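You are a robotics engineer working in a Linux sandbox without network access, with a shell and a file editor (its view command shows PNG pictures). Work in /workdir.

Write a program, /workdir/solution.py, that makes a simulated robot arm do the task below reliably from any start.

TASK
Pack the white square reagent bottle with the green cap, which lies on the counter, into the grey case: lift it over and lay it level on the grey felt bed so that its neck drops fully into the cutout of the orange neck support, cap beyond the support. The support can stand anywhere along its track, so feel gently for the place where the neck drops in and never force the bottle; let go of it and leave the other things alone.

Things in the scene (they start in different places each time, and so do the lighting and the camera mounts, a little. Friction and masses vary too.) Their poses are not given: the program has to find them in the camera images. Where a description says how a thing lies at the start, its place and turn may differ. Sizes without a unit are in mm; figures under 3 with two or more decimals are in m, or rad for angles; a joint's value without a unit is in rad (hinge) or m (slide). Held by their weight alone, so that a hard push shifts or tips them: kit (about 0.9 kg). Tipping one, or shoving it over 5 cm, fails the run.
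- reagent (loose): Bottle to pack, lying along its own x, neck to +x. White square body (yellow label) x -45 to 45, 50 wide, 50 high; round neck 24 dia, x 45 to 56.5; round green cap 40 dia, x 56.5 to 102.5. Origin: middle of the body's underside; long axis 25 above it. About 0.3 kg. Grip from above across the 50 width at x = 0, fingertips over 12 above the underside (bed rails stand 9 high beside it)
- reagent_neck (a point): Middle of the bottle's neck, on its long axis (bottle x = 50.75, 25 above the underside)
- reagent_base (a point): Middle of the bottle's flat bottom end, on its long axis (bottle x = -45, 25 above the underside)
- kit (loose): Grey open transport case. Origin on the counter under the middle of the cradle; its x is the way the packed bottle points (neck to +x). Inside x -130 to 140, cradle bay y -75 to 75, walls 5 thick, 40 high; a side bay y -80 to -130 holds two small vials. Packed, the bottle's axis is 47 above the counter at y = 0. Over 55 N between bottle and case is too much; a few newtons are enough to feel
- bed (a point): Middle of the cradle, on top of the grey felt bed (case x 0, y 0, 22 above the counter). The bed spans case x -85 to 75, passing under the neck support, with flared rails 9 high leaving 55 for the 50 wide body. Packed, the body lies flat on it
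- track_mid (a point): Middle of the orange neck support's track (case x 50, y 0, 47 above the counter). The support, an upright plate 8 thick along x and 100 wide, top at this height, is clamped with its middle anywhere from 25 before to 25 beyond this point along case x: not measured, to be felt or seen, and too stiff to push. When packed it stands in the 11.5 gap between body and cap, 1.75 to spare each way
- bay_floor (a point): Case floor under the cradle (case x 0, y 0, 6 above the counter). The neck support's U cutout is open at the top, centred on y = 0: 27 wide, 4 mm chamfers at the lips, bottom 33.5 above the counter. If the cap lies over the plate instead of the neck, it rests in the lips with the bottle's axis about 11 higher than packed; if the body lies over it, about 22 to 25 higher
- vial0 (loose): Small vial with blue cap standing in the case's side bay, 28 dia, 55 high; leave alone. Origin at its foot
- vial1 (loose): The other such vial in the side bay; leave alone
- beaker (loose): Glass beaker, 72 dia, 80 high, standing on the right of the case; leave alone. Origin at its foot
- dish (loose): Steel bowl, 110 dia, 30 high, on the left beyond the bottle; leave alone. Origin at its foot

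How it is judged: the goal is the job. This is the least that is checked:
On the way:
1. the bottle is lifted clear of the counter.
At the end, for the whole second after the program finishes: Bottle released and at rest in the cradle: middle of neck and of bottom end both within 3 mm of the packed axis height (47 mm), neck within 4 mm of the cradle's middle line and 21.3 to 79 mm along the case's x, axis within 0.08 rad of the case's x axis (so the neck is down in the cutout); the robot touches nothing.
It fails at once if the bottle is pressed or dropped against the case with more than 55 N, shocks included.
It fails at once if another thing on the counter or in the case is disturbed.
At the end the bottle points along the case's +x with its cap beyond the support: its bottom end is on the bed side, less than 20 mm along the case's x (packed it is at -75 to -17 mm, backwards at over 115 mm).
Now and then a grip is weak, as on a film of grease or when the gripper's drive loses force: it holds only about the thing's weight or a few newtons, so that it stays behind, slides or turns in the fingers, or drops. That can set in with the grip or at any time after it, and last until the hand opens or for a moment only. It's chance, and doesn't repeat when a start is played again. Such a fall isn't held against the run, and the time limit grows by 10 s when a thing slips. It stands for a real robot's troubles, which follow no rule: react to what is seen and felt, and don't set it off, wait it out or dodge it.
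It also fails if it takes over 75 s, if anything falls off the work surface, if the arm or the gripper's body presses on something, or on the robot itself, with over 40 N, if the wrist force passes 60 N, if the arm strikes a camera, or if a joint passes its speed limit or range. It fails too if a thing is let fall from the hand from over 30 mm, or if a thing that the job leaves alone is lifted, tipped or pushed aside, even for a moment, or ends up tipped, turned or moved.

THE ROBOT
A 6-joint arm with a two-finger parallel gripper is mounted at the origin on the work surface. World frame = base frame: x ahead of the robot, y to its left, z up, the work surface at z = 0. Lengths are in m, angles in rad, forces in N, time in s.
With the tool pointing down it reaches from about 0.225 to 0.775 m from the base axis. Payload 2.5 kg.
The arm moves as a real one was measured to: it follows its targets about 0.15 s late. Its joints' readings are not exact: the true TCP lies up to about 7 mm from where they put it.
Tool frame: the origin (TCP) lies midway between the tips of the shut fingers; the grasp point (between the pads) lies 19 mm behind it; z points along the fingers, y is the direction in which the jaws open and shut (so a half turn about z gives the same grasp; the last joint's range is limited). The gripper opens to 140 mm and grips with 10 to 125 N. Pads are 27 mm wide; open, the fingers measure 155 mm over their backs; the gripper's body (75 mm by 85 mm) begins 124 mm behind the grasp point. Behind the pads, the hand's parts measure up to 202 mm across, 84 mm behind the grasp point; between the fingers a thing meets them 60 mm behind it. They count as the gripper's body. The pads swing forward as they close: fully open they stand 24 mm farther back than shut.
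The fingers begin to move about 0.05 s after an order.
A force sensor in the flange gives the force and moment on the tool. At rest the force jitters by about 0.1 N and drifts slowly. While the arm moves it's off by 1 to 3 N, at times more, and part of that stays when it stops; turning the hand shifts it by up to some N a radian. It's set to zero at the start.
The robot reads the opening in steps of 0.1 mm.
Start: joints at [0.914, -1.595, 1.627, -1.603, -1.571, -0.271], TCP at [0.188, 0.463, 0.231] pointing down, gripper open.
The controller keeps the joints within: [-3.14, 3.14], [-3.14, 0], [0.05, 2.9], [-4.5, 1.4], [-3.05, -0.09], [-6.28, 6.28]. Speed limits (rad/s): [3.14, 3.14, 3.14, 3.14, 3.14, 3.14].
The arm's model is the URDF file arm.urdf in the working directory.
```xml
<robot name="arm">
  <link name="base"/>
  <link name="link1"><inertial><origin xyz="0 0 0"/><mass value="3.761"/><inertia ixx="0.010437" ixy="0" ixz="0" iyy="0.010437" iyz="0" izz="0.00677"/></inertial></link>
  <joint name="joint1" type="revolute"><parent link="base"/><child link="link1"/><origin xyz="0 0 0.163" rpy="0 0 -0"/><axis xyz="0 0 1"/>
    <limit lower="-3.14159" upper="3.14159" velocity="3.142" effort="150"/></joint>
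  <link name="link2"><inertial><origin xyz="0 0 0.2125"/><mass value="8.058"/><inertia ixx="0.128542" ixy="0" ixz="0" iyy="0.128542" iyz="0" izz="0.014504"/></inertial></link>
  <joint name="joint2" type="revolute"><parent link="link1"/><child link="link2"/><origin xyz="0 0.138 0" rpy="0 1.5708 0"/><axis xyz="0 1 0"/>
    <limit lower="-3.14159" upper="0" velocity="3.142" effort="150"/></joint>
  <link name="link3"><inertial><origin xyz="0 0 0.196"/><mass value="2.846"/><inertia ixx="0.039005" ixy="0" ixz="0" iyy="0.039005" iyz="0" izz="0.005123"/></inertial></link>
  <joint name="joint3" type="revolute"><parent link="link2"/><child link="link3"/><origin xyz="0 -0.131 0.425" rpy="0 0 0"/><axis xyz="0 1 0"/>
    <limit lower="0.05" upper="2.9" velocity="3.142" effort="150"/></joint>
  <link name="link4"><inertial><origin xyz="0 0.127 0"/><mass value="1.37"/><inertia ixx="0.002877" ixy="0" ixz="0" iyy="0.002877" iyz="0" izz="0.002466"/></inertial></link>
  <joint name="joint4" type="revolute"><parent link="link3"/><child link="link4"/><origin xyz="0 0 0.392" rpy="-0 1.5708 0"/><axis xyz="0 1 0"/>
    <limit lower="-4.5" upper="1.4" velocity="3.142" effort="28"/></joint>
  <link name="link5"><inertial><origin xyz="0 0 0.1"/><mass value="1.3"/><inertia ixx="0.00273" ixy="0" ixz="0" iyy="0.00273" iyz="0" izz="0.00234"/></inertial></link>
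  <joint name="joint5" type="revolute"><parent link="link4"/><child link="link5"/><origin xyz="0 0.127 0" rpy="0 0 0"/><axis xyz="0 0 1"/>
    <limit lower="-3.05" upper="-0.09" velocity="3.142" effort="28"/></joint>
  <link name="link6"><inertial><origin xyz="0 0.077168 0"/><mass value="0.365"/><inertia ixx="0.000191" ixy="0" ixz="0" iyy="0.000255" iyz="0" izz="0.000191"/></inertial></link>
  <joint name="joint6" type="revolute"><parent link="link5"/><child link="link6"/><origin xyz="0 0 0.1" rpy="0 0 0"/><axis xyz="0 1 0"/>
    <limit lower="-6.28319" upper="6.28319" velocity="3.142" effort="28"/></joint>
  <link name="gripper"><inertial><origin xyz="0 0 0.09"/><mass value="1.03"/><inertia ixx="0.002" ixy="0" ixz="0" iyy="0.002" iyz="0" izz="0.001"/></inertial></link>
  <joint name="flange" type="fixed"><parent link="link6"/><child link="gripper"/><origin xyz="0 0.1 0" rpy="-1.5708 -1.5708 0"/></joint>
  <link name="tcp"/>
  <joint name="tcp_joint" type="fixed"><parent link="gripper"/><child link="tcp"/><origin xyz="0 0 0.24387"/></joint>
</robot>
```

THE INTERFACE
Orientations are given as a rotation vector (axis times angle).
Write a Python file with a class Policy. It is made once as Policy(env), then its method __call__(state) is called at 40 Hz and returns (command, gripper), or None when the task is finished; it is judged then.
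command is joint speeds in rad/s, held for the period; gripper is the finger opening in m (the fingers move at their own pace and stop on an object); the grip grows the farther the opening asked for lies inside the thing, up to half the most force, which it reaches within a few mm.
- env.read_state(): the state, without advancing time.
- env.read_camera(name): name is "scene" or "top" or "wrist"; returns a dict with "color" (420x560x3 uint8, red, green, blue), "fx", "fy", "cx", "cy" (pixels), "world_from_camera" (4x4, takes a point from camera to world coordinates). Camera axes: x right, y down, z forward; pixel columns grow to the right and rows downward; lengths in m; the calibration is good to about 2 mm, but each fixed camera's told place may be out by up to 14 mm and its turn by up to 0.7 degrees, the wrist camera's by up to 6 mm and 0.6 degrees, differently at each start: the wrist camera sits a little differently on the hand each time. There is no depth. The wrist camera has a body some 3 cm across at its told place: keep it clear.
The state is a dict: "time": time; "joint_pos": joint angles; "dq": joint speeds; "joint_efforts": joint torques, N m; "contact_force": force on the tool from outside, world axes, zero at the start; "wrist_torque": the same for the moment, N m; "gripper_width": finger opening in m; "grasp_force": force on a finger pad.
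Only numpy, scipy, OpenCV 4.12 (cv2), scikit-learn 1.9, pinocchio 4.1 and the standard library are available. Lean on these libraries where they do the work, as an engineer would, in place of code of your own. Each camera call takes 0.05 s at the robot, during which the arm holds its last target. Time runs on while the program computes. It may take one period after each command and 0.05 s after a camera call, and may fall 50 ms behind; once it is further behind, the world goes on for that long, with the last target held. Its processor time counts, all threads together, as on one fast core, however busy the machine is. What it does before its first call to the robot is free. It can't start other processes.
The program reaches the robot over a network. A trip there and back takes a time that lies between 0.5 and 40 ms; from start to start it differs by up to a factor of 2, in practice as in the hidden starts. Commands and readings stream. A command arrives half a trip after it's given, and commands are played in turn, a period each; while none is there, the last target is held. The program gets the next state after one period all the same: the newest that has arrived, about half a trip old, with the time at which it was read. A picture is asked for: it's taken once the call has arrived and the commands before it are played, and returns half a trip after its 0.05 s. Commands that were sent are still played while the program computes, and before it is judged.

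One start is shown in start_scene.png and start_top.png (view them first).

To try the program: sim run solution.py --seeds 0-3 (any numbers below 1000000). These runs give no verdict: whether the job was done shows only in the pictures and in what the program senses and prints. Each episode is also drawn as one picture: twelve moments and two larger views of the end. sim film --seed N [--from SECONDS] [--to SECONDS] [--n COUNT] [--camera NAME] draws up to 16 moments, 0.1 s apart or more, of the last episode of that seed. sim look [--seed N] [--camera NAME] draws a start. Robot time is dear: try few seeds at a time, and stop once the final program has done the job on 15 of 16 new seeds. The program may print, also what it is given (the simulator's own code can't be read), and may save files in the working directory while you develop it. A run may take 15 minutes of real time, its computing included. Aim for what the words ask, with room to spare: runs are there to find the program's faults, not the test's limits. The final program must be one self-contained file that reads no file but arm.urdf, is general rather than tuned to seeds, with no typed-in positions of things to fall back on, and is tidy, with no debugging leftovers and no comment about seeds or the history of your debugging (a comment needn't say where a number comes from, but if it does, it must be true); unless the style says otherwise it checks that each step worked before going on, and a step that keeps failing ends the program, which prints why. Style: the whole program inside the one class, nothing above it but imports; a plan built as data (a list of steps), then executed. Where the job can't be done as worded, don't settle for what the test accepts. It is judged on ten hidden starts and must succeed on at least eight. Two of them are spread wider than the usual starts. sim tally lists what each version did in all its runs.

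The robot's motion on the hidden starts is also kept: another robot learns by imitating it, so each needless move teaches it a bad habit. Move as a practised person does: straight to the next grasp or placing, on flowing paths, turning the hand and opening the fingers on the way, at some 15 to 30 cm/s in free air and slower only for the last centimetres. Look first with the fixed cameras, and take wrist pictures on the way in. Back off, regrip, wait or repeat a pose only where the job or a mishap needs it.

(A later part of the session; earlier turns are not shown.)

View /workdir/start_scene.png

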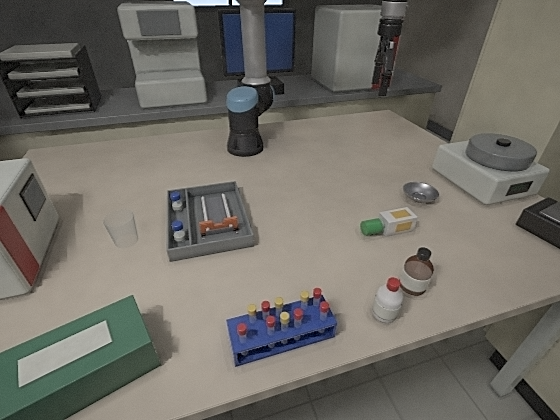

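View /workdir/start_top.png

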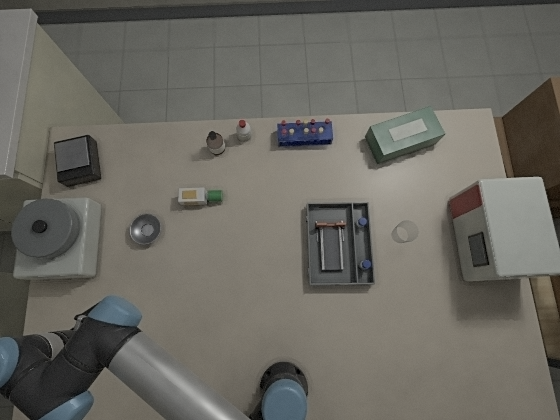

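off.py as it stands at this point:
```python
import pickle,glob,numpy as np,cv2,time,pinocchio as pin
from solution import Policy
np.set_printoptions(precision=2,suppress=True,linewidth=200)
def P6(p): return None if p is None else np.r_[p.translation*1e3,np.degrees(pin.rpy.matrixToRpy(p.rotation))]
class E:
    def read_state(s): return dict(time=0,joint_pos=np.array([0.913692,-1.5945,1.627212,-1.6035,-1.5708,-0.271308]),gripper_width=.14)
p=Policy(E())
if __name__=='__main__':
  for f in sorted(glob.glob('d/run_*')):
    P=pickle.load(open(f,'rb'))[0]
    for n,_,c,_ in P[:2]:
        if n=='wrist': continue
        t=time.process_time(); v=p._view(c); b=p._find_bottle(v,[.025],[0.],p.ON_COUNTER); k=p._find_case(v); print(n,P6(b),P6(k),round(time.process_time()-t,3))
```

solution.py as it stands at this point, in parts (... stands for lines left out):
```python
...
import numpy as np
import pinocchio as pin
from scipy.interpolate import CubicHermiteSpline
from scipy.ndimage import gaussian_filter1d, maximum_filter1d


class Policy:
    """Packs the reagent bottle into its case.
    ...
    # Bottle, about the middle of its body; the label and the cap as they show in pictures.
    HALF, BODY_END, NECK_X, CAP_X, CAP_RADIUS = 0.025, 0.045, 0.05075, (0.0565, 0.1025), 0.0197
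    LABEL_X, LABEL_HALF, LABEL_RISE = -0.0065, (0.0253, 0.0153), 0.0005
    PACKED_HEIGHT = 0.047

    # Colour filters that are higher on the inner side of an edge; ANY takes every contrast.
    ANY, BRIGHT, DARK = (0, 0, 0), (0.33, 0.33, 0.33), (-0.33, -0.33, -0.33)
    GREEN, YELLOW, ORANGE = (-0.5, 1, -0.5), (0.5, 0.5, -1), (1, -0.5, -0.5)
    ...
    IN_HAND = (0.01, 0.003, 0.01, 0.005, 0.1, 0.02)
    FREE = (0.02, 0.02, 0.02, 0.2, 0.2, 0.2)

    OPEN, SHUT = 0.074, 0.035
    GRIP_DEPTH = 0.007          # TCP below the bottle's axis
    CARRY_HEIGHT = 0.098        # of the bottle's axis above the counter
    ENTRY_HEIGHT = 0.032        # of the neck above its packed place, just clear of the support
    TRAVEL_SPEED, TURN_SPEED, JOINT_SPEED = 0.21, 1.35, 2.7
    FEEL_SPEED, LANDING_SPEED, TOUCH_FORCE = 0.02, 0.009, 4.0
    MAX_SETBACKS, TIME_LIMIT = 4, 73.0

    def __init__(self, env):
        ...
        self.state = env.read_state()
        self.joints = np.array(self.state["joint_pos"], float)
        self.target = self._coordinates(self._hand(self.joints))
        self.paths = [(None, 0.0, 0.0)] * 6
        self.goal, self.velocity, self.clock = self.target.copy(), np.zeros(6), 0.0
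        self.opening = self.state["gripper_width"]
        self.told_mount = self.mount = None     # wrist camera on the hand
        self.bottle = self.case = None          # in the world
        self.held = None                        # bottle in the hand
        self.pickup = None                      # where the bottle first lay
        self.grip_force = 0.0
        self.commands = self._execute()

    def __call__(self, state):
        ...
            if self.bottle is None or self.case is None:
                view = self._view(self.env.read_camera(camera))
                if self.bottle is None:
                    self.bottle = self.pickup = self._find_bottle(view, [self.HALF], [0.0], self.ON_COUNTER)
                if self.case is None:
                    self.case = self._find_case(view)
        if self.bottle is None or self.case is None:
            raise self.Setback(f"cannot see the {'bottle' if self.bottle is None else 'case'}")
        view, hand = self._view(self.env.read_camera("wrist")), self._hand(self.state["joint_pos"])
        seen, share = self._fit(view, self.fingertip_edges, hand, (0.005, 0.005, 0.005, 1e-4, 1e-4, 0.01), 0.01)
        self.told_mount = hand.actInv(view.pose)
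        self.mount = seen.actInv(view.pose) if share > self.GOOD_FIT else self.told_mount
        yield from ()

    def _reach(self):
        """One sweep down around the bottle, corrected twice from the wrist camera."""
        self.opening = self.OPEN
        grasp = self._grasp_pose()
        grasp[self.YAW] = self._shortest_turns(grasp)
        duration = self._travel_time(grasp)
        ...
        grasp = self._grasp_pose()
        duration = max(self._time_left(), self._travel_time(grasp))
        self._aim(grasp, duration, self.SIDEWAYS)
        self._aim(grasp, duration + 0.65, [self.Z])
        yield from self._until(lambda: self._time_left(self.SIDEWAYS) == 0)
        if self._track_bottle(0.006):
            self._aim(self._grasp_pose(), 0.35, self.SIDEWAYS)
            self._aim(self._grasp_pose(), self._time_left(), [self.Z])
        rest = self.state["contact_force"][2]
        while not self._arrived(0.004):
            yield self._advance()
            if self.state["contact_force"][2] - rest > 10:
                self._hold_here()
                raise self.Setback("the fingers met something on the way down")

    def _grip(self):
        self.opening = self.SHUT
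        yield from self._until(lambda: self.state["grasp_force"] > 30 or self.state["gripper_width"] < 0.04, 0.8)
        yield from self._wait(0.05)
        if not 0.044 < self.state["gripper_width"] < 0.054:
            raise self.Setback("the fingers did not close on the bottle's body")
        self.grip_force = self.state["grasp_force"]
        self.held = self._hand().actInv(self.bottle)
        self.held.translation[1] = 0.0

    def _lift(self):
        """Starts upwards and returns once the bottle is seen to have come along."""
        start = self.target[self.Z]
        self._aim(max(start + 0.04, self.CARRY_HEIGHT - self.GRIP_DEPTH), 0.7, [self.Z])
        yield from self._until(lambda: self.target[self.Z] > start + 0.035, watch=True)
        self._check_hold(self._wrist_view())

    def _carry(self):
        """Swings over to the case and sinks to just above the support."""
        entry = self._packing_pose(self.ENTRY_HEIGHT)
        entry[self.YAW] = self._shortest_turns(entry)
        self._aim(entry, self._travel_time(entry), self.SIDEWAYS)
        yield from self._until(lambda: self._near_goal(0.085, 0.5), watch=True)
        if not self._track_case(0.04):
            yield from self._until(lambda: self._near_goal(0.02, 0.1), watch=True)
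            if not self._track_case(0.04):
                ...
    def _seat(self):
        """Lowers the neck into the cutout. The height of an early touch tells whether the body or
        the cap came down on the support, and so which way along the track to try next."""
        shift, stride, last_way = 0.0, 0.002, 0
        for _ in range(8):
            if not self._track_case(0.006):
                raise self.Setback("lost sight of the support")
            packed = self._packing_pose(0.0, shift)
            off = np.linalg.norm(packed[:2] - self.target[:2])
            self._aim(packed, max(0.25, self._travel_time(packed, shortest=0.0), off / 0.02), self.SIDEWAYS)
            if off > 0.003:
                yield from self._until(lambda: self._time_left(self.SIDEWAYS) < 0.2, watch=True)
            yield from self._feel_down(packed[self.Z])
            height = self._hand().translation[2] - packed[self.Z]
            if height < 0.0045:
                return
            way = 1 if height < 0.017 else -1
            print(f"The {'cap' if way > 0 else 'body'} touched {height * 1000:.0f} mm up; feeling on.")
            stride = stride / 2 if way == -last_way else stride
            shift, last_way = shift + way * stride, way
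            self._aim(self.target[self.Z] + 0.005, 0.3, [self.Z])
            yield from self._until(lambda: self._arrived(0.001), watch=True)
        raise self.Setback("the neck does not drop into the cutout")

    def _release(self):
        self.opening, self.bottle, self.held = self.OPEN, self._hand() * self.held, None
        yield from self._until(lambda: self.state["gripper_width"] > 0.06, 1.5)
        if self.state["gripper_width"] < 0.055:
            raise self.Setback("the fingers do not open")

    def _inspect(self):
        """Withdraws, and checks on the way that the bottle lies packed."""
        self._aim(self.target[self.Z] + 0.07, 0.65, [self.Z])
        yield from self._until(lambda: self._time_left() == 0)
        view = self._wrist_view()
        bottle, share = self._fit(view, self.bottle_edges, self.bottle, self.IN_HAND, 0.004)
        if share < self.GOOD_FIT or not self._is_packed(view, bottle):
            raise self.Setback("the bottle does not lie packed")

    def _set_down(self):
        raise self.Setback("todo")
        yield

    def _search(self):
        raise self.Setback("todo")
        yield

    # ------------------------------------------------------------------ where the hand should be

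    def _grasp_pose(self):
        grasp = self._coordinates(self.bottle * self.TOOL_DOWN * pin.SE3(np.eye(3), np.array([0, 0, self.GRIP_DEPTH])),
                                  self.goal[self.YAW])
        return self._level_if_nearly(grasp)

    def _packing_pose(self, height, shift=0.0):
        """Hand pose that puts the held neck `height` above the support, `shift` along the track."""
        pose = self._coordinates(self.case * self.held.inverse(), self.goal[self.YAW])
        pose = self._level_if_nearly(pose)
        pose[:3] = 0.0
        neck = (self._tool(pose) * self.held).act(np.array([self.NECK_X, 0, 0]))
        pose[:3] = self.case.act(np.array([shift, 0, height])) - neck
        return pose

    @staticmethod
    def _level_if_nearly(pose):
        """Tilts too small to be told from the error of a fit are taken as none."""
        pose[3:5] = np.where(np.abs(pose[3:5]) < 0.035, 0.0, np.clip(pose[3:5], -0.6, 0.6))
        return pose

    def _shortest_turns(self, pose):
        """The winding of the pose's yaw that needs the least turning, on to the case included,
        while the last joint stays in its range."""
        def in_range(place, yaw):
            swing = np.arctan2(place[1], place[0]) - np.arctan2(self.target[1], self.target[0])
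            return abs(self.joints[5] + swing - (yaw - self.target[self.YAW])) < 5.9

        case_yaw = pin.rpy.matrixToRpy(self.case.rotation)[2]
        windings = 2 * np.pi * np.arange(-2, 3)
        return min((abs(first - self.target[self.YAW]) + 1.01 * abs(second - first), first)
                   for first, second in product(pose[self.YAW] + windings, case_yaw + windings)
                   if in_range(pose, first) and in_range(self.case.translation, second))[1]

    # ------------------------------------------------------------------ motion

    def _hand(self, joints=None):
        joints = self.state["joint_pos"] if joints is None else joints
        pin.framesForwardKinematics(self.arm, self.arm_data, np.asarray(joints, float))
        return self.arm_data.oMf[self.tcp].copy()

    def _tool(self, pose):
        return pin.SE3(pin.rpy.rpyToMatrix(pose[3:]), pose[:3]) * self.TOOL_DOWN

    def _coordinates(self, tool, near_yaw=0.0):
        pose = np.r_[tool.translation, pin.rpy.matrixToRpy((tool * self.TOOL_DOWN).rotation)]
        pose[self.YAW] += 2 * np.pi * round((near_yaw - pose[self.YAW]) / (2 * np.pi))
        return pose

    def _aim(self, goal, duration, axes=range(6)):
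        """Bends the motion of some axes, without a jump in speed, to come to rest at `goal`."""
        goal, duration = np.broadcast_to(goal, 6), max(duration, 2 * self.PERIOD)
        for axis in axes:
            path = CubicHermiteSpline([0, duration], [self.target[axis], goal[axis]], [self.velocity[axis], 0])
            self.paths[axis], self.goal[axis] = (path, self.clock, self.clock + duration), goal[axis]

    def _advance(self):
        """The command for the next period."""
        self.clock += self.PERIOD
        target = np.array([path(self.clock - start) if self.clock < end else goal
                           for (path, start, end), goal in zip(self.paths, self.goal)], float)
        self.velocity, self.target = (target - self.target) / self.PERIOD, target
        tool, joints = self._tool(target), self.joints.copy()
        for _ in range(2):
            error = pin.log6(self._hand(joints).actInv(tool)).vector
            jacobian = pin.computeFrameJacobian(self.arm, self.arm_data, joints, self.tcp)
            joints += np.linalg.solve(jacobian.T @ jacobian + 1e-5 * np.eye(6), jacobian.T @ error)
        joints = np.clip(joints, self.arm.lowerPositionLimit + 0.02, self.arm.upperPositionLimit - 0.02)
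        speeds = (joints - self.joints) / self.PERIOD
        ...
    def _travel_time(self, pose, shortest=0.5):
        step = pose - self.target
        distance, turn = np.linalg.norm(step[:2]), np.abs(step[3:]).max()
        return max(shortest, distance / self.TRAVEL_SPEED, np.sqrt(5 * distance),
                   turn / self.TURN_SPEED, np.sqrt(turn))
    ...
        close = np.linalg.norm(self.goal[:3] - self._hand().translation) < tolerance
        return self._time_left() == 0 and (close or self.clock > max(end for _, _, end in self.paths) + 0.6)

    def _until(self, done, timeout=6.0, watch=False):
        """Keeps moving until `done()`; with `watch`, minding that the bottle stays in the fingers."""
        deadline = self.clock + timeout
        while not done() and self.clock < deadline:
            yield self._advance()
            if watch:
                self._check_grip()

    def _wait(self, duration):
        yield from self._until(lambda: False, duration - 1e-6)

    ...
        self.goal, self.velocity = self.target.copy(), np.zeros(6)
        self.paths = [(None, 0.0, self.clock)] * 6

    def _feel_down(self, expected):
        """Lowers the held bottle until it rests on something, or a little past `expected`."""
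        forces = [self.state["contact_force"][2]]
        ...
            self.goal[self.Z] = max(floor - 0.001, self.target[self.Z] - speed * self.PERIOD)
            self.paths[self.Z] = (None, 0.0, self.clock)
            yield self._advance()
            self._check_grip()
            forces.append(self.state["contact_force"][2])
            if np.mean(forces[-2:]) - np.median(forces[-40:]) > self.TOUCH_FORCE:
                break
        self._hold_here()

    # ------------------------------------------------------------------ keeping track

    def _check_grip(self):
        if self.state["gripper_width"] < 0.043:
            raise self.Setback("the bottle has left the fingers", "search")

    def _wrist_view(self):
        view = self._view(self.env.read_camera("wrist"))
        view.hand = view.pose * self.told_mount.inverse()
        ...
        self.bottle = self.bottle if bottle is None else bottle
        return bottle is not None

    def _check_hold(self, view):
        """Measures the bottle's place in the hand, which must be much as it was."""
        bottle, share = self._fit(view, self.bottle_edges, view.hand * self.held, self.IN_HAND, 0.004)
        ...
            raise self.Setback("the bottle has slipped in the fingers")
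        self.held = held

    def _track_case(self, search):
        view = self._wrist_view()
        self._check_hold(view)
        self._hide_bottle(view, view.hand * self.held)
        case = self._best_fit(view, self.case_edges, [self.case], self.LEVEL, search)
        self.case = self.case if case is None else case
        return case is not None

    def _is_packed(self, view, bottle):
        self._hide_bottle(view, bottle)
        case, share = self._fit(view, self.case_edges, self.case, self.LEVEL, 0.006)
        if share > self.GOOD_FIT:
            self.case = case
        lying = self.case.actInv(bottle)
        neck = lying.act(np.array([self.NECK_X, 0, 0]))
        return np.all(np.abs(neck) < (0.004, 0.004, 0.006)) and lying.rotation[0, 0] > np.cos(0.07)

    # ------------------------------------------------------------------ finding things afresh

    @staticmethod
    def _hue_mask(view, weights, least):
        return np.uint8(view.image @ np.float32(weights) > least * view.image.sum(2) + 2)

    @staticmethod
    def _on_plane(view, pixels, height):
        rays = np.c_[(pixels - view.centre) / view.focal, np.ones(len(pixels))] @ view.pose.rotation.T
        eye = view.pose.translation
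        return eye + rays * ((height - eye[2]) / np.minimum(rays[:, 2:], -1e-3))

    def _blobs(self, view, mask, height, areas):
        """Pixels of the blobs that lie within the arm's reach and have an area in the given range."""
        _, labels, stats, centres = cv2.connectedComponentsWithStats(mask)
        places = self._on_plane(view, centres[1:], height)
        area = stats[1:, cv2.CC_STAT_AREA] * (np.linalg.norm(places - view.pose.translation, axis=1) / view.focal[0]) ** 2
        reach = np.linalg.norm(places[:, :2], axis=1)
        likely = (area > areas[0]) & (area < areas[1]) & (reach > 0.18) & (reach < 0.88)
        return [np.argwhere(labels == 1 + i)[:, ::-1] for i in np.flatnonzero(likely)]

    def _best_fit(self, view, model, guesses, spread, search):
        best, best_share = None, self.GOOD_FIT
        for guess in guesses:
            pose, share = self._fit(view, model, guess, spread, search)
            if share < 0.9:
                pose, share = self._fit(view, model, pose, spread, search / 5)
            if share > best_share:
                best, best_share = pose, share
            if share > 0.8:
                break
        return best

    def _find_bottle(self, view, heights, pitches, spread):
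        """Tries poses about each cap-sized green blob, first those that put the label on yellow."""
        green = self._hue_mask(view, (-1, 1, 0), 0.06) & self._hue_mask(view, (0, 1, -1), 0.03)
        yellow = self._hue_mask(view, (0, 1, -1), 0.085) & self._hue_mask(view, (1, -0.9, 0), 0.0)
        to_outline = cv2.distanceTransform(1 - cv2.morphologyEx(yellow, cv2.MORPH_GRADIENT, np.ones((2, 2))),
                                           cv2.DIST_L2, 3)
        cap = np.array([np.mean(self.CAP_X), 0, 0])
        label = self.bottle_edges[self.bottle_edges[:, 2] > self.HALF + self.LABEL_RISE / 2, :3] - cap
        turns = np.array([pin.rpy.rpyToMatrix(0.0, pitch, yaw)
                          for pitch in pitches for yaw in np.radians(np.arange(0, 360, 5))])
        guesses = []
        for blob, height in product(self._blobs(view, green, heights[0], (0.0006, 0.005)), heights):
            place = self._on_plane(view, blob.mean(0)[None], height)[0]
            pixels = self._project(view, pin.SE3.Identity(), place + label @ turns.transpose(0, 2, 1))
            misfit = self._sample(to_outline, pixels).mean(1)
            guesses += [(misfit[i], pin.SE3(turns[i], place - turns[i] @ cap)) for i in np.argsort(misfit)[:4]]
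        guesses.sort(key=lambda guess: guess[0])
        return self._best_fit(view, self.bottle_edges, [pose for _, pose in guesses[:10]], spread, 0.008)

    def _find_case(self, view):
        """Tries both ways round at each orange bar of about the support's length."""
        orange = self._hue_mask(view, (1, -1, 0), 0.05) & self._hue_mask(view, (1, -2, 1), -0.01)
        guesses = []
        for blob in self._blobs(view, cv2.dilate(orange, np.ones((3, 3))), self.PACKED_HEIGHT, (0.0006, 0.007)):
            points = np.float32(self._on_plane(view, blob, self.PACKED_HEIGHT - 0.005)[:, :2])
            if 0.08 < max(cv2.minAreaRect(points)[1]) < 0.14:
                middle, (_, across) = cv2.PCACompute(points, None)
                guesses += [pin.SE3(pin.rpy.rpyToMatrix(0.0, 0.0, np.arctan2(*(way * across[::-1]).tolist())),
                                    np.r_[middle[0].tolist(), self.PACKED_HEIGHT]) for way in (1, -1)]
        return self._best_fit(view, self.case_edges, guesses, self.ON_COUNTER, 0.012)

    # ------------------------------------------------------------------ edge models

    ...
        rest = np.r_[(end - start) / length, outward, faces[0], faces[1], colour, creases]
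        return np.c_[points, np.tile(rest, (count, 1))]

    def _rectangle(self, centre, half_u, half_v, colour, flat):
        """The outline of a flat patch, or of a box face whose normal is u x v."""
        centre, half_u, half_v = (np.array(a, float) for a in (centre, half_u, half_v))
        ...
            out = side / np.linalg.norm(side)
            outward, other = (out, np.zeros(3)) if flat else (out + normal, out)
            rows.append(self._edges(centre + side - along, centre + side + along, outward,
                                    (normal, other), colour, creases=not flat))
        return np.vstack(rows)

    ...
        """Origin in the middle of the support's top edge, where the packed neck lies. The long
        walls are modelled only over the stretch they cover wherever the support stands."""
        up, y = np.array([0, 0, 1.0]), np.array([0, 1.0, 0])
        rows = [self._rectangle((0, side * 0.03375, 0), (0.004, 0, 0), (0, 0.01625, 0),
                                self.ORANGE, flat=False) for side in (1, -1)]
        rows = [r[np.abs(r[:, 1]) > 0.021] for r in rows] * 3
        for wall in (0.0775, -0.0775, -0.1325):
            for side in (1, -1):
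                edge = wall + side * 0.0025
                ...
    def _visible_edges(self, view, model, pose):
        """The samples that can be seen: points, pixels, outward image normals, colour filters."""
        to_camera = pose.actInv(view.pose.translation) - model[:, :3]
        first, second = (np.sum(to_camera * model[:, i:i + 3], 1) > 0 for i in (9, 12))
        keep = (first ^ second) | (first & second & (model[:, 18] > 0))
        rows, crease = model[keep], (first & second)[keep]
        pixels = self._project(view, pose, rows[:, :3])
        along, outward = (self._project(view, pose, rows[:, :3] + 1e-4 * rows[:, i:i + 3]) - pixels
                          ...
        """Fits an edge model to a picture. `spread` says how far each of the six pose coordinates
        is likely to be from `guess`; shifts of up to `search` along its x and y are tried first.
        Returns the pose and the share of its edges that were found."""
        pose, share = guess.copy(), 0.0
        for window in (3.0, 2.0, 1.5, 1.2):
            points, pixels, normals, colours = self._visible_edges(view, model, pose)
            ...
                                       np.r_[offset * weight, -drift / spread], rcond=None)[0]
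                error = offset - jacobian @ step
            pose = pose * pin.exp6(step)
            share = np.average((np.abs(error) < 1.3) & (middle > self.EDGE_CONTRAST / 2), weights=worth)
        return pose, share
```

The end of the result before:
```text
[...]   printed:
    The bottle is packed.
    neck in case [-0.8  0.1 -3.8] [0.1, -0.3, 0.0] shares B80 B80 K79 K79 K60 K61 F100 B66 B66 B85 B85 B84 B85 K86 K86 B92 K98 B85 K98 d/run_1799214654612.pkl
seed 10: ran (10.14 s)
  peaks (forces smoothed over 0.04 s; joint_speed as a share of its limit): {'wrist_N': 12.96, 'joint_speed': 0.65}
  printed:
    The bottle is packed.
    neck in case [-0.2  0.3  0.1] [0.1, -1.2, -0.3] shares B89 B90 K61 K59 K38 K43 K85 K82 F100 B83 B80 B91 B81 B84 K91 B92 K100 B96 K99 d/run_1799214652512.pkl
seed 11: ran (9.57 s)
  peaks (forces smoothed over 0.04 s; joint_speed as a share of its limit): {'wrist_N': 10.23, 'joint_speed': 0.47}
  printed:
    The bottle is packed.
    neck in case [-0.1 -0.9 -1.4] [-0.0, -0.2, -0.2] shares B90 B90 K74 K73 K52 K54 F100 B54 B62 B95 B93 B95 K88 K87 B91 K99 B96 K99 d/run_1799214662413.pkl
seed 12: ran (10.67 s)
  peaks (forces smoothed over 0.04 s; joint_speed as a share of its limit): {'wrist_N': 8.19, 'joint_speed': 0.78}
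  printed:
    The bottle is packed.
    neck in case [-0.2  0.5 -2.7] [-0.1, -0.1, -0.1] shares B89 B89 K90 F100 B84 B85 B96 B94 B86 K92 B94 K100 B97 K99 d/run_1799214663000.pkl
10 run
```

```bash
cd /workdir; cat > ov.py <<'E'
from off import *
import sys
M={'B':p.bottle_edges,'K':p.case_edges,'F':p.fingertip_edges}
def tile(P,fit,size=480):
    i,k,T,sh,cam,h,t=fit; v=p._view(P[i][2]); v.pose=pin.SE3(cam)
    px=p._visible_edges(v,M[k],pin.SE3(T))[1]
    if not len(px): return np.zeros((size,size,3),np.uint8)
    c=(px.max(0)+px.min(0))/2; S=size/(np.ptp(px,axis=0).max()*1.35)
    A=np.c_[np.eye(2)*S,size/2-c*S]; im=cv2.warpAffine(P[i][2]['color'][...,::-1],A,(size,size),flags=cv2.INTER_CUBIC)
    for u in px: cv2.circle(im,tuple(np.int32(u*S+A[:,2]+.5)),1,(0,0,255),-1)
    cv2.putText(im,f'{i} {k} {sh:.2f}',(5,25),0,.8,(255,0,0),2); return im
def save(I,n=4):
    while len(I)%n: I.append(I[0]*0)
    cv2.imwrite('m.png',np.vstack([np.hstack(I[i:i+n]) for i in range(0,len(I),n)]))
if __name__=='__main__':
    I=[]
    for a in sys.argv[1:]:
        f,js=a.split(':'); P,L,F=pickle.load(open(glob.glob(f'd/run_*{f}.pkl')[0],'rb'))
        I+=[tile(P,F[int(j)]) for j in js.split(',')]
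    save(I)
E
python ov.py 640249:1,9,12,14 654612:5,8,-2 652512:3,7 662413:8 640400:6 653778:-2
```

View /workdir/m.png

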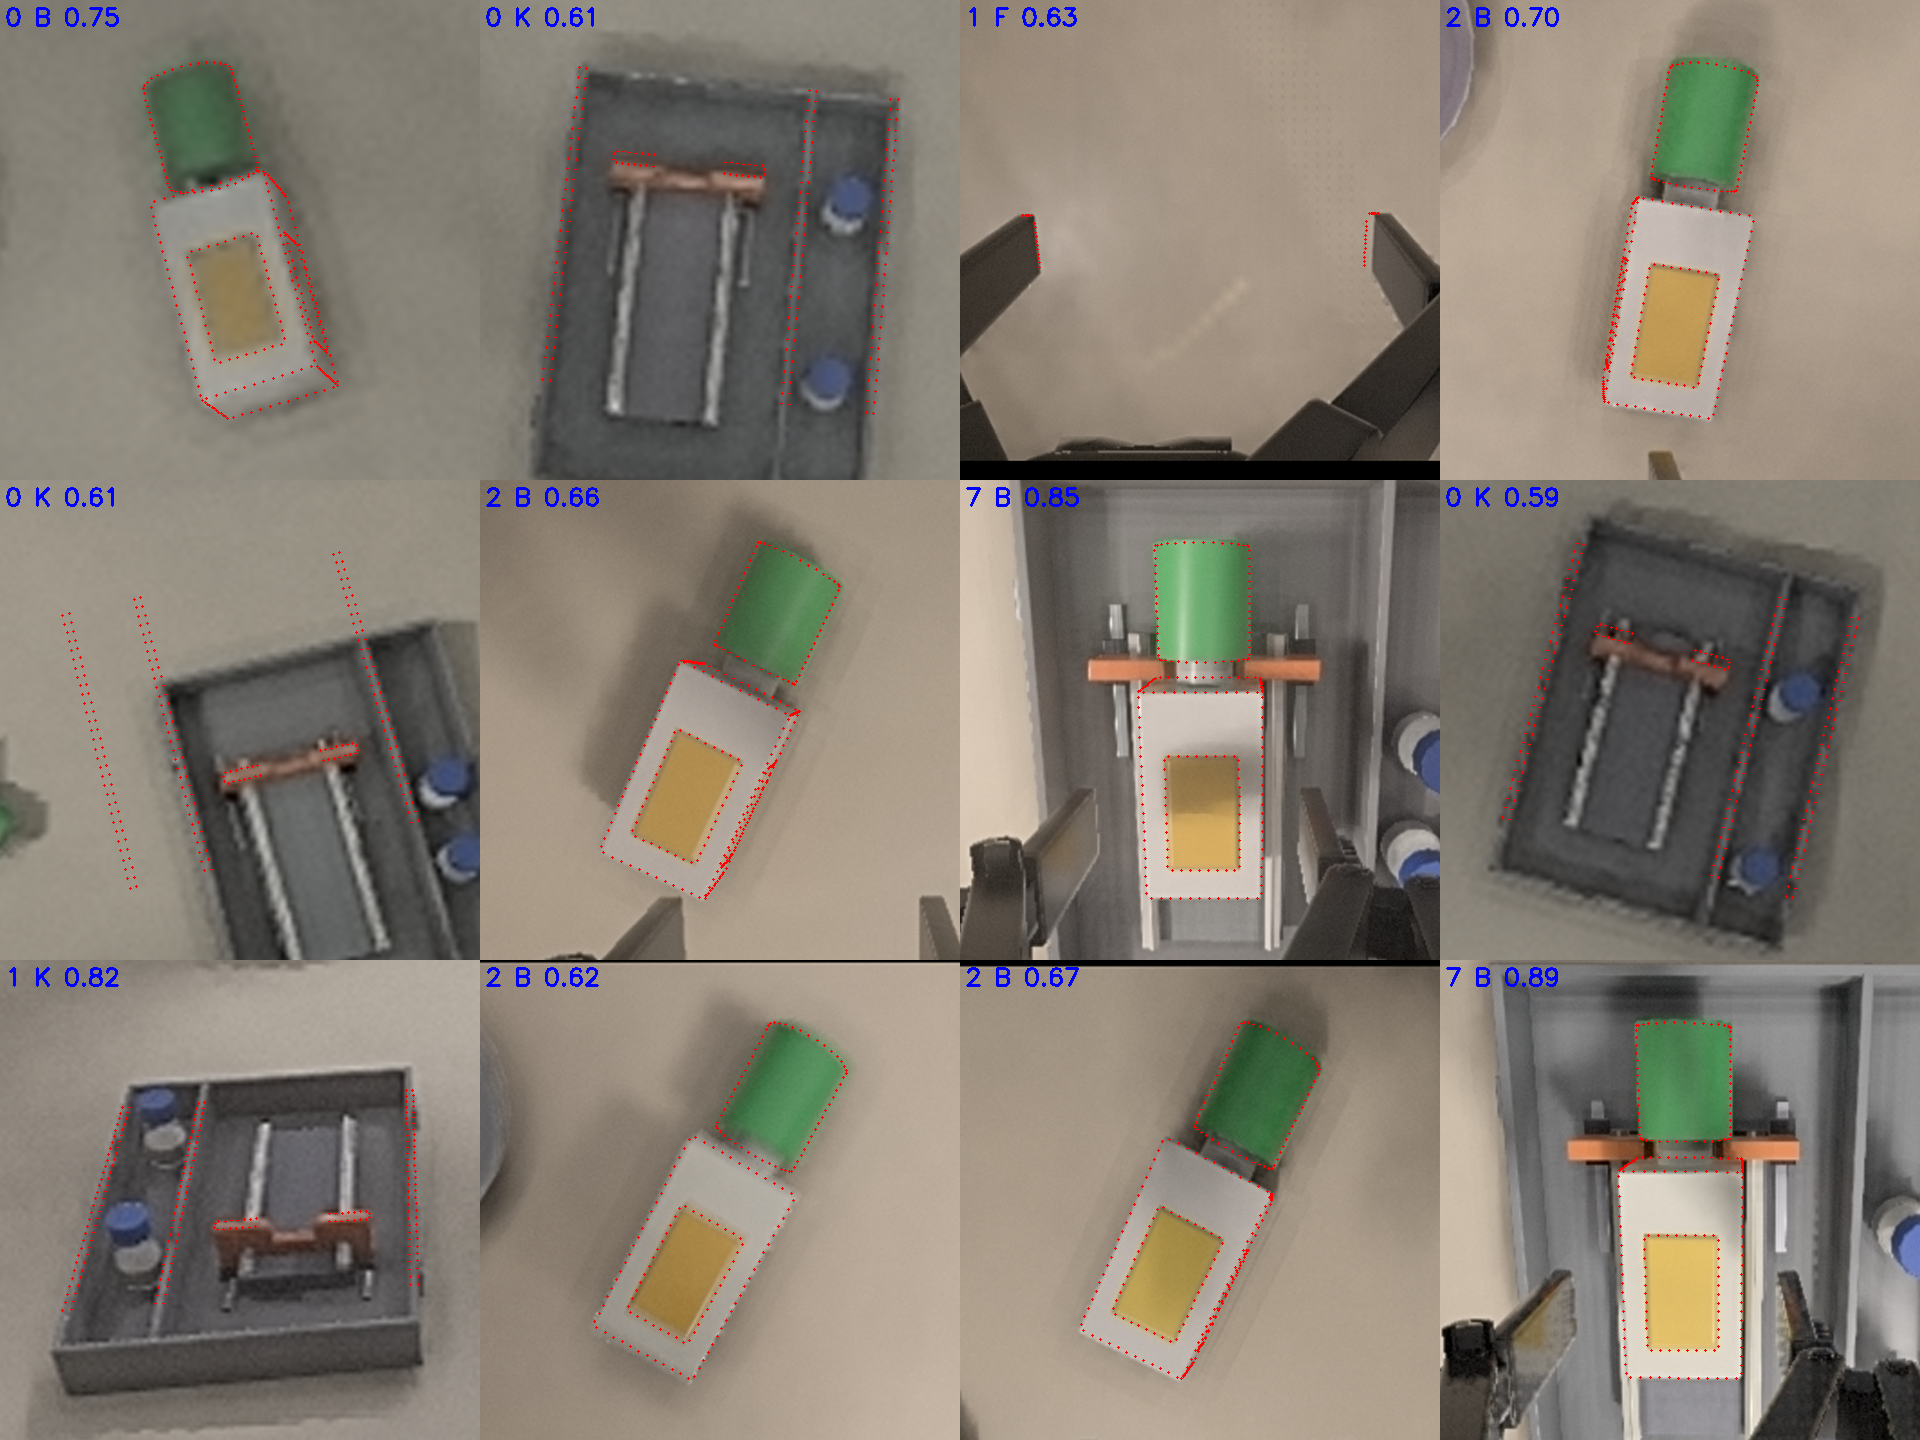

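```bash
cd /workdir; python - <<'E'
s=open('solution.py').read()
def rep(a,b):
    global s
    assert s.count(a)==1,(s.count(a),a); s=s.replace(a,b)
def block(a,b,new):
    global s
    i=s.index(a); j=s.index(b,i); s=s[:i]+new+s[j:]
# vision
rep("""        first, second = (np.sum(to_camera * model[:, i:i + 3], 1) > 0 for i in (9, 12))
        keep = (first ^ second) | (first & second & (model[:, 18] > 0))
""","""        to_camera /= np.linalg.norm(to_camera, axis=1, keepdims=True)
        facing = [np.sum(to_camera * model[:, i:i + 3], 1) for i in (9, 12)]
        first, second = facing[0] > 0, facing[1] > 0
        flat, boxed = ~model[:, 12:15].any(1), model[:, 18] > 0
        grazing = (flat | boxed) & (np.maximum(*facing) < 0.25)
        keep = ((first ^ second) | (first & second & boxed)) & ~grazing
""")
block("        rows = [self._rectangle((0, side * 0.03375","        for wall in","""        rows = [self._rectangle((0, side * 0.03375, 0), (0.004, 0, 0), (0, 0.01625, 0),
                                self.ORANGE, flat=True, pitch=0.0015) for side in (1, -1)]
        rows = [outline[np.abs(outline[:, 1]) > 0.021] for outline in rows]
""")
rep("half_v, colour, flat):","half_v, colour, flat, pitch=0.004):")
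rep("(normal, other), colour, creases=not flat))","(normal, other), colour, not flat, pitch))")
rep("""            share = np.average((np.abs(error) < 1.3) & (middle > self.EDGE_CONTRAST / 2), weights=worth)
        return pose, share
""","""        found = (np.abs(error) < 1.3) & (middle > self.EDGE_CONTRAST / 2)
        shares = [found[kind].mean() for kind in (hued, ~hued) if kind.any()]
        return pose, np.prod(shares) ** (1 / len(shares))
""")
rep("pose, share = guess.copy(), 0.0","pose = guess.copy()")
rep("""        seen, share = self._fit(view, self.fingertip_edges, hand, (0.005, 0.005, 0.005, 1e-4, 1e-4, 0.01), 0.01)
""","""        guesses = [hand * self._shift(z=depth) for depth in (0.0, -0.004, 0.004)]
        seen = self._best_fit(view, self.fingertip_edges, guesses, self.ON_MOUNT, 0.01)
""")
rep("self.mount = seen.actInv(view.pose) if share > self.GOOD_FIT else self.told_mount","self.mount = self.told_mount if seen is None else seen.actInv(view.pose)")
rep("    FREE = (","    ON_MOUNT = (0.005, 0.005, 0.005, 1e-4, 1e-4, 0.01)\n    FREE = (")
rep("if share > 0.8:","if share > 0.85:")
rep("self.bottle = self.pickup = self._find_bottle(view, [self.HALF], [0.0], self.ON_COUNTER)","self.bottle = self._find_bottle(view)")
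block("    def _find_bottle","    def _find_case",'''    def _find_bottle(self, view, fallen=False):
        """Tries poses about each cap-sized green blob, first those that put the label on yellow.
        A bottle that has fallen need not lie level, nor on the counter."""
        heights, rolls, pitches = [self.HALF], [0.0], [0.0]
        if fallen:
            heights, rolls, pitches = (0.025, 0.045, 0.065, 0.085), (0.0, -0.45, 0.45), np.linspace(-0.6, 0.6, 7)
        green = self._hue_mask(view, (-1, 1, 0), 0.06) & self._hue_mask(view, (0, 1, -1), 0.03)
        yellow = self._hue_mask(view, (0, 1, -1), 0.085) & self._hue_mask(view, (1, -0.9, 0), 0.0)
        outline = cv2.morphologyEx(yellow, cv2.MORPH_GRADIENT, np.ones((2, 2)))
        to_outline = cv2.distanceTransform(1 - outline, cv2.DIST_L2, 3)
        cap = np.array([np.mean(self.CAP_X), 0, 0])
        label = self.bottle_edges[self.bottle_edges[:, 2] > self.HALF + self.LABEL_RISE / 2, :3] - cap
        yaws = np.radians(np.arange(0, 360, 5))
        turns = Rotation.from_euler("xyz", list(product(rolls, pitches, yaws))).as_matrix()
        level = Rotation.from_euler("z", yaws[::3, None]).as_matrix()
        labelled, unlabelled = [], []
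        for blob, height in product(self._blobs(view, green, self.HALF, (0.0006, 0.005)), heights):
            place = self._on_plane(view, blob.mean(0)[None], height)[0]
            pixels = self._project(view, pin.SE3.Identity(), place + label @ turns.transpose(0, 2, 1))
            misfit = self._sample(to_outline, pixels).mean(1)
            labelled += [(misfit[i], pin.SE3(turns[i], place - turns[i] @ cap)) for i in np.argsort(misfit)[:3]]
            if fallen and height < 0.05:
                unlabelled += [pin.SE3(turn, place - turn @ cap) for turn in level]
        labelled = [pose for _, pose in sorted(labelled, key=lambda guess: guess[0])[:12]]
        spread = self.FREE if fallen else self.ON_COUNTER
        return self._best_fit(view, self.bottle_edges, labelled + unlabelled, spread, 0.008)

    def _find_in_fingers(self, view):
        """The bottle's pose in the hand after it has slid, or turned about the pads."""
        pads = self._shift(z=self.PAD_CENTRE)
        guesses = [view.hand * self._shift(z=slide) * pads * self._pitched(-angle) * pads.inverse() * self.held
                   for angle in (0.0, 0.15, -0.15, *np.arange(0.3, 1.3, 0.15), -0.3, -0.5) for slide in (0.0, 0.015)]
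        bottle = self._best_fit(view, self.bottle_edges, [self.bottle] + guesses, self.IN_HAND, 0.012)
        return None if bottle is None else view.hand.actInv(bottle)

''')
rep("from scipy.ndimage import gaussian_filter1d, maximum_filter1d\n","from scipy.ndimage import gaussian_filter1d, maximum_filter1d\nfrom scipy.spatial.transform import Rotation\n")
rep("    OPEN, SHUT = 0.074, 0.035\n","    OPEN, SHUT, LOOSE = 0.074, 0.035, 0.049\n    PAD_CENTRE = -0.019         # along the tool's z\n")
# steps
block("        rest = self.state[\"contact_force\"][2]\n","    def _grip(","""        if self.pickup is None:
            self.pickup = self.bottle
        if self.after_mishap:
            yield from self._until(lambda: self._arrived(0.002))
            yield from self._feel_down(self._grasp_pose()[self.Z], overshoot=0.0)
            if self.target[self.Z] > self._grasp_pose()[self.Z] + 0.018:
                raise self.Setback("the fingers cannot get down beside the bottle")
        yield from self._until(lambda: self._arrived(0.004))

""")
rep("""        self._aim(grasp, duration + 0.65, [self.Z])
""","""        self._aim(grasp[self.Z] + caution, duration + 0.65, [self.Z])
""")
rep("self._aim(self._grasp_pose(), self._time_left(), [self.Z])","self._aim(self._grasp_pose()[self.Z] + caution, self._time_left(), [self.Z])")
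rep('''corrected twice from the wrist camera."""
        self.opening = self.OPEN
''','''corrected twice from the wrist camera. After a
        mishap the bottle may lie close to something, so the last stretch is then felt."""
        self.opening, caution = self.OPEN, 0.04 if self.after_mishap else 0.0
''')
rep("        self.grip_force = 0.0\n","        self.after_mishap = False\n")
rep("        self.grip_force = self.state[\"grasp_force\"]\n","""        if self.state["grasp_force"] < self.FIRM_GRIP:
            raise self.Setback("the grip is weak")
""")
rep("    MAX_SETBACKS,","    FIRM_GRIP = 15.0\n    MAX_SETBACKS,")
block("        start = self.target[self.Z]\n","    def _carry","""        start = self.target[self.Z]
        top = max(start + 0.06, self.CARRY_HEIGHT - self.GRIP_DEPTH)
        clear = top - 0.005 if self.after_mishap else start + 0.035
        self._aim(top, 0.7, [self.Z])
        yield from self._until(lambda: self.target[self.Z] > clear, watch=True)
        self._check_hold(self._wrist_view(), max_turn=0.05)

""")
rep("""        yield from self._until(lambda: self._near_goal(0.085, 0.5), watch=True)
""","""        if not self._near_goal(0.3, np.inf):
            yield from self._until(lambda: self._near_goal(0.22, np.inf), watch=True)
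            self._check_hold(self._wrist_view())
        yield from self._until(lambda: self._near_goal(0.085, 0.5), watch=True)
""")
block("        shift, stride, last_way = 0.0","    def _release",'''        shift, stride, last_way = 0.0, 0.002, 0
        if not self._track_case(0.006):
            raise self.Setback("lost sight of the support")
        for _ in range(8):
            packed = self._packing_pose(0.0, shift)
            gap = np.abs(packed - self.target)
            off = np.linalg.norm(gap[:2]) + 0.1 * gap[3:].max()
            self._aim(packed, max(0.25, np.sqrt(25 * off)), self.SIDEWAYS)
            yield from self._until(lambda: self._time_left(self.SIDEWAYS) < 0.3, watch=True)
            yield from self._feel_down(packed[self.Z])
            if self.target[self.Z] - packed[self.Z] < self.SEATED:
                return
            if not self._track_case(0.004):
                raise self.Setback("lost sight of the support")
            height = self.target[self.Z] - self._packing_pose(0.0)[self.Z]
            if height < self.SEATED:
                return
            way = 1 if height < 0.017 else -1
            print(f"The {'cap' if way > 0 else 'body'} touched {height * 1000:.0f} mm up; feeling on.")
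            stride = stride / 2 if way == -last_way else stride
            shift, last_way = shift + way * stride, way
            self._aim(self.target[self.Z] + 0.006, 0.3, [self.Z])
            yield from self._until(lambda: self._arrived(0.003), watch=True)
        raise self.Setback("the neck does not drop into the cutout")

''')
rep("    TRAVEL_SPEED,","    SEATED = 0.0045             # a touch lower than this above the packed place is the bed\n    TRAVEL_SPEED,")
block("        view = self._wrist_view()\n        bottle, share = self._fit(view, self.bottle_edges, self.bottle, self.IN_HAND","    # ------------------------------------------------------------------ where",'''        view = self._wrist_view()
        bottle = self._best_fit(view, self.bottle_edges, [self.bottle], self.IN_HAND, 0.005)
        if bottle is None or not self._is_packed(view, bottle):
            raise self.Setback("the bottle does not lie packed")

    def _set_down(self):
        """Lays a badly held bottle back where it first lay, so that it can be gripped afresh."""
        self._check_grip(firm=False)
        view = self._wrist_view()
        held = self._find_in_fingers(view)
        if held is None:
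            pads = self._shift(z=self.PAD_CENTRE)
            held = pads * self._pitched(-self.HANGING) * pads.inverse() * self.held
        self.held, bottle = held, view.hand * held
        if self._is_packed(view, bottle):
            raise self.Setback("the bottle has slid into its place", "release")

        # The bottle's lower end goes down first, then the hand swings it flat about that end.
        tilt = pin.rpy.matrixToRpy(bottle.rotation)[1]
        end = self._shift(self.CAP_X[1], z=-self.CAP_RADIUS) if tilt > 0.09 else \\
            self._shift(np.copysign(self.BODY_END, tilt), z=-self.HALF)
        clearance = (bottle * end).translation[2]
        pads = held.actInv(np.array([0, 0, self.PAD_CENTRE]))
        turn = self._coordinates(self.pickup * self.TOOL_DOWN, self.target[self.YAW])
        turn[self.YAW] = self._shortest_turns(turn)

        def hand_at(angle):
            place = (self.pickup * end * self._pitched(angle) * end.inverse()).act(pads)
            return np.r_[place + [0, 0, self.PAD_CENTRE], 0.0, self.target[self.PITCH], turn[self.YAW]]

        touch = hand_at(tilt)
        if np.linalg.norm(touch[:2] - self.target[:2]) > 0.03:
            self._aim(self.target[self.Z] + max(0.0, 0.06 - clearance), 0.6, [self.Z])
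            yield from self._until(lambda: clearance > 0.05 or self._time_left() < 0.15, watch=True, firm=False)
            self._aim(touch, self._travel_time(touch), self.SIDEWAYS)
            yield from self._until(lambda: self._time_left() < 0.2, watch=True, firm=False)
        else:
            self._aim(touch, 0.5, self.SIDEWAYS)
        if self.target[self.Z] > touch[self.Z] + 0.02:
            self._aim(touch[self.Z] + 0.015, 0.7, [self.Z])
            yield from self._until(lambda: self._arrived(0.003), watch=True, firm=False)
        yield from self._feel_down(touch[self.Z])
        if abs(tilt) > 0.09:
            self.opening, rest = self.LOOSE, self.state["contact_force"]
            offset = self.target - touch
            for angle in np.linspace(tilt, 0.0, 10 + int(60 * abs(tilt))):
                self._aim(hand_at(angle) + offset * angle / tilt, 0.1)
                yield self._advance()
                if np.linalg.norm(self.state["contact_force"] - rest) > 15:
                    self._hold_here()
                    break
            yield from self._until(lambda: self._arrived(0.003))
        yield from self._release()

    def _search(self):
        """Opens the hand, rises and looks for the bottle wherever it has come to lie."""
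        self.opening, self.held, self.after_mishap = self.OPEN, None, True
        yield from self._until(lambda: self.state["gripper_width"] > 0.06, 0.6)
        self._aim(max(self.target[self.Z], self.LOOK_HEIGHT), 0.9, [self.Z])
        yield from self._wait(0.4)
        self._aim(0.0, 0.5, [self.ROLL, self.PITCH])
        yield from self._until(lambda: self._arrived(0.005))
        view = self._wrist_view()
        bottle = self._find_bottle(view, fallen=True)
        if bottle is not None and self._is_packed(view, bottle):
            self.bottle = bottle
            raise self.Setback("the bottle lies in its place", "inspect")
        for camera in ("scene", "top"):
            if bottle is None:
                view = self._view(self.env.read_camera(camera))
                bottle = self._find_bottle(view)
                bottle = self._find_bottle(view, fallen=True) if bottle is None else bottle
        if bottle is None:
            aside = self.target + np.r_[0.3 * (self.home - self.target)[:2], 0.04, 0, 0, 0]
            self._aim(aside, self._travel_time(aside))
            yield from self._until(lambda: self._arrived(0.005))
            raise self.Setback("cannot see the bottle")
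        quarter_turns = round(pin.rpy.matrixToRpy(bottle.rotation)[0] / (np.pi / 2))
        self.bottle = bottle * pin.SE3(pin.rpy.rpyToMatrix(-quarter_turns * np.pi / 2, 0.0, 0.0), np.zeros(3))

''')
rep("        self._aim(self.target[self.Z] + 0.07, 0.65, [self.Z])\n        yield from self._until(lambda: self._time_left() == 0)\n",
"        if self.target[self.Z] < self.CARRY_HEIGHT:\n            self._aim(self.target[self.Z] + 0.07, 0.65, [self.Z])\n            yield from self._until(lambda: self._time_left() == 0)\n")
rep("        self.paths = [(None, 0.0, 0.0)] * 6\n","        self.home = self.target.copy()\n        self.paths = [(None, 0.0, 0.0)] * 6\n")
rep("    ENTRY_HEIGHT","    LOOK_HEIGHT = 0.15          # of the TCP, for finding a bottle that has fallen\n    ENTRY_HEIGHT")
rep("    PACKED_HEIGHT = 0.047\n","    PACKED_HEIGHT = 0.047\n    HANGING = 1.0               # about the tilt at which it hangs in a grip that lets it turn\n")
block("        grasp = self._coordinates(self.bottle * self.TOOL_DOWN","    def _packing_pose","""        tool = self.bottle * self.TOOL_DOWN * self._shift(z=self.GRIP_DEPTH)
        return self._level_if_nearly(self._coordinates(tool, self.goal[self.YAW]))

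""")
rep("    def _hand(self,",'''    @staticmethod
    def _shift(x=0.0, z=0.0):
        return pin.SE3(np.eye(3), np.array([x, 0.0, z]))

    @staticmethod
    def _pitched(angle):
        return pin.SE3(pin.rpy.rpyToMatrix(0.0, angle, 0.0), np.zeros(3))

    def _hand(self,''')
rep("watch=False):","watch=False, firm=True):")
rep("                self._check_grip()\n\n    def _wait","                self._check_grip(firm)\n\n    def _wait")
block("    def _feel_down","    # ------------------------------------------------------------------ keeping",'''    def _feel_down(self, expected, overshoot=0.005):
        """Lowers the hand until something bears it up, or to `overshoot` below `expected`."""
        forces, floor = [self.state["contact_force"][2]], expected - overshoot
        deadline = self.clock + (self.target[self.Z] - floor) / self.LANDING_SPEED + 1.0
        while self._hand().translation[2] > floor + 0.0005 and self.clock < deadline:
            speed = self.FEEL_SPEED if self.target[self.Z] > expected + 0.002 else self.LANDING_SPEED
            self.goal[self.Z] = max(floor - 0.001, self.target[self.Z] - speed * self.PERIOD)
            self.paths[self.Z] = (None, 0.0, self.clock)
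            yield self._advance()
            if self.held is not None:
                self._check_grip(firm=False)
            forces.append(self.state["contact_force"][2])
            if np.mean(forces[-2:]) - np.median(forces[-40:]) > self.TOUCH_FORCE:
                break
        self._hold_here()

''')
block("    def _check_grip","    def _wrist_view",'''    def _check_grip(self, firm):
        if self.state["gripper_width"] < 0.043:
            raise self.Setback("the bottle has left the fingers", "search")
        if firm and self.state["grasp_force"] < self.FIRM_GRIP:
            raise self.Setback("the grip has gone weak")

''')
block("    def _check_hold","    def _track_case",'''    def _check_hold(self, view, max_turn=0.12):
        """Measures the bottle's place in the hand, which must be much as it was."""
        bottle = self._best_fit(view, self.bottle_edges, [view.hand * self.held], self.IN_HAND, 0.004)
        if bottle is not None:
            slip = pin.log6((view.hand * self.held).actInv(bottle))
            if np.linalg.norm(slip.linear) < 0.008 and abs(slip.angular[1]) < max_turn:
                self.held = view.hand.actInv(bottle)
                return
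        raise self.Setback("the bottle has slipped in the fingers")

''')
block("    def _is_packed","    # ------------------------------------------------------------------ finding",'''    def _is_packed(self, view, bottle):
        self._hide_bottle(view, bottle)
        case = self._best_fit(view, self.case_edges, [self.case], self.LEVEL, 0.01)
        if case is None:
            return False
        lying = case.actInv(bottle)
        along, across, up = lying.act(np.array([self.NECK_X, 0, 0]))
        return max(abs(along), abs(across)) < 0.004 and -0.008 < up < 0.005 and lying.rotation[0, 0] > np.cos(0.07)

''')
open('solution.py','w').write(s)
E
cat > ev.py <<'E'
from ov import *
import sys
fits=[]; base=p._fit
def rec(v,m,g,sp,se=0.):
    r=base(v,m,g,sp,se); fits.append(r[1]); return r
p._fit=rec
S=lambda: (' '.join('%.0f'%(100*x) for x in fits),fits.clear())[0]
for f in sorted(glob.glob('d/start_*')):
    c=pickle.load(open(f,'rb'))[1]['scene']; v=p._view(c); print(P6(p._find_bottle(v)),S(),P6(p._find_case(v)),S())
for f in sorted(glob.glob('d/run_*')):
    D=pickle.load(open(f,'rb')); P=D[0]
    if len(D)<3: continue
    v=p._view(P[0][2]); p._find_bottle(v); a=S(); p._find_case(v); print(f[-10:],'B',a,'| K',S(),end=' | ')
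    seen={}
    for i,k,T,sh,cam,h,t in D[2]: seen[i,k]=(T,cam,h)
    out=[]
    for (i,k),(T,cam,h) in seen.items():
        if P[i][0]!='wrist': continue
        v=p._view(P[i][2]); v.pose=pin.SE3(cam)
        if k=='F':
            hand=p._hand(P[i][3]['joint_pos']); r=p._best_fit(v,p.fingertip_edges,[hand*p._shift(z=d) for d in(0,-.004,.004)],p.ON_MOUNT,.01); print('F',S(),P6(hand.actInv(r))[:3]); continue
        v.hand=pin.SE3(h); g=P[i][3]['gripper_width']/2
        for sd in(1,-1):
            p._hide(v,v.hand,((-.015,.015),(sd*(g-.001),sd*(g+.01)),(-.07,0)));p._hide(v,v.hand,((-.02,.02),(sd*(g-.002),sd*(g+.045)),(-.15,-.065)))
        if k=='K': p._hide_bottle(v,pin.SE3(seen[i,'B'][0]))
        r=p._best_fit(v,M[k],[pin.SE3(T)*p._shift(.002,.002)],p.LEVEL if k=='K' else p.IN_HAND,.004); x=P6(r)
        out.append(f'{k}{S().split()[-1]}'+(' None' if r is None else f'(z{x[2]:.1f},p{x[4]:.1f})' if k=='B' else f'({x[0]:.1f},{x[2]:.1f})'))
    print('    ',*out)
E
python ev.py
```

```text
None 40 40 38 39 40 40 [ 579.14 -170.78   47.     -0.      0.     20.65] 43 65 52 50 20 21 16 11
[502.09 323.97  25.    -0.     0.   -51.96] 96 [581.52 -69.13  47.    -0.    -0.   -19.59] 81 81 53 54
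581186.pkl B 91 | K 81 80 50 50 | F 100 [-3.25  1.42 -3.04]
     B95(z22.3,p-0.8) B93(z22.4,p0.9) B94(z41.8,p-0.9) B88(z99.6,p-0.6) K97(607.6,44.7) B96(z88.4,p0.3) K94(608.2,48.7) B87(z47.4,p-0.3) K95(608.3,48.9)
581922.pkl B 92 | K 87 87 | F 100 [-2.53 -3.99 -1.85]
     B82(z23.6,p-1.6) B91(z24.3,p-0.4) B89(z41.1,p-0.4) B89(z99.0,p-0.6) K95(569.7,48.9) B89(z99.3,p-0.5) K99(570.1,49.3) B94(z89.6,p-0.4) K99(570.0,49.4) B83(z53.6,p-4.9) K99(569.9,49.4)
582916.pkl B 97 | K 64 64 43 44 | F 100 [-4.31  1.27  0.26]
     B99(z24.2,p-1.0) B100(z24.3,p-0.9) B98(z41.0,p-0.7) B97(z99.1,p-0.7) K84(553.8,48.3) B98(z89.1,p-1.0) K94(554.1,49.5) B99(z47.4,p-1.0) K97(554.3,50.0)
640249.pkl B 98 | K 90 86 | F 63 100 [-0.5   1.73 -5.3 ]
     B89(z26.4,p-1.8) B89(z27.6,p0.3) B77(z44.3,p-0.4) B91(z99.2,p-0.7) K97(627.1,52.3) B92(z91.7,p-0.7) K98(627.4,53.7) B95(z52.1,p-0.9) K99(627.2,53.8)
640400.pkl B 97 | K 83 85 63 63 | F 100 [4.38 1.56 1.39]
     B91(z23.2,p-0.6) B93(z22.5,p0.3) B88(z40.4,p-1.0) B88(z99.4,p-0.7) K97(546.6,48.3) B95(z90.4,p0.5) K95(547.1,49.3) B85(z47.8,p-0.7) K97(547.0,49.3)
640598.pkl B 99 | K 94 | F 100 [ 0.19 -0.08 -3.81]
     B98(z23.4,p-0.7) B99(z23.8,p0.2) B97(z40.7,p-0.2) B96(z98.9,p-0.6) K65(491.7,46.7) B98(z88.3,p-0.5) K91(492.3,48.8) B84(z47.3,p-0.9) K88(492.3,48.8)
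641041.pkl B 99 | K 81 83 51 51 | F 100 [1.1  0.16 3.38]
     B96(z24.3,p0.3) B93(z24.6,p0.1) B93(z40.1,p0.1) B93(z98.0,p0.7) K98(622.0,48.0) B95(z88.1,p0.8) K100(622.2,49.1) B99(z46.8,p-0.5) K100(622.1,49.2)
651206.pkl B 85 84 84 84 84 85 | K 84 85 59 59 | F 100 [-0.49 -1.32 -2.53]
     B96(z24.8,p0.1) B99(z24.5,p-0.0) B94(z40.2,p-0.0) B94(z98.3,p0.2) K91(489.5,47.0) B94(z88.4,p0.5) K96(489.8,48.8) B87(z47.9,p-0.4) K95(489.7,48.9)
652512.pkl B 99 | K 76 76 50 50 | F 100 [-3.28 -3.93  1.82]
     B92(z24.7,p-0.2) B96(z23.2,p0.3) B92(z40.5,p-0.3) B91(z99.1,p-0.1) K89(561.4,47.0) B91(z88.0,p0.5) K99(561.4,49.1) B92(z50.3,p-2.8) K99(561.4,49.4)
653778.pkl B 99 | K 89 89 | F 100 [-1.27 -1.61 -2.15]
     B91(z22.9,p-1.6) B98(z23.6,p-0.7) B85(z41.9,p-0.8) B89(z99.7,p-0.3) K99(583.6,49.4) B95(z90.2,p-0.3) K92(583.1,49.4) B92(z46.0,p-0.1) K98(583.0,49.8)
654612.pkl B 97 | K 79 80 54 53 | F 100 [ 0.3   2.69 -2.09]
     B88(z24.8,p-0.4) B92(z23.1,p-0.5) B89(z41.6,p-0.7) B86(z100.3,p-0.2) K86(561.3,50.7) B98(z90.5,p-0.3) K95(560.8,50.0) B97(z47.0,p-1.1) K97(561.0,50.5)
662413.pkl B 89 89 | K 91 | F 100 [-4.7   2.51  1.79]
     B65(z23.8,p-1.8) B98(z23.9,p-0.7) B91(z41.2,p0.1) B97(z99.1,p-0.1) K81(460.5,48.4) B87(z89.7,p0.5) K99(460.5,49.5) B99(z49.4,p-0.3) K99(460.2,51.0)
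663000.pkl B 95 | K 88 88 | F 100 [ 1.85 -0.79 -4.94]
     B95(z23.9,p-0.1) B99(z23.6,p0.0) B97(z39.3,p2.1) B92(z97.5,p0.0) K92(627.8,49.1) B88(z88.9,p-0.7) K100(628.0,49.6) B97(z47.2,p-0.9) K99(628.0,49.3)
```

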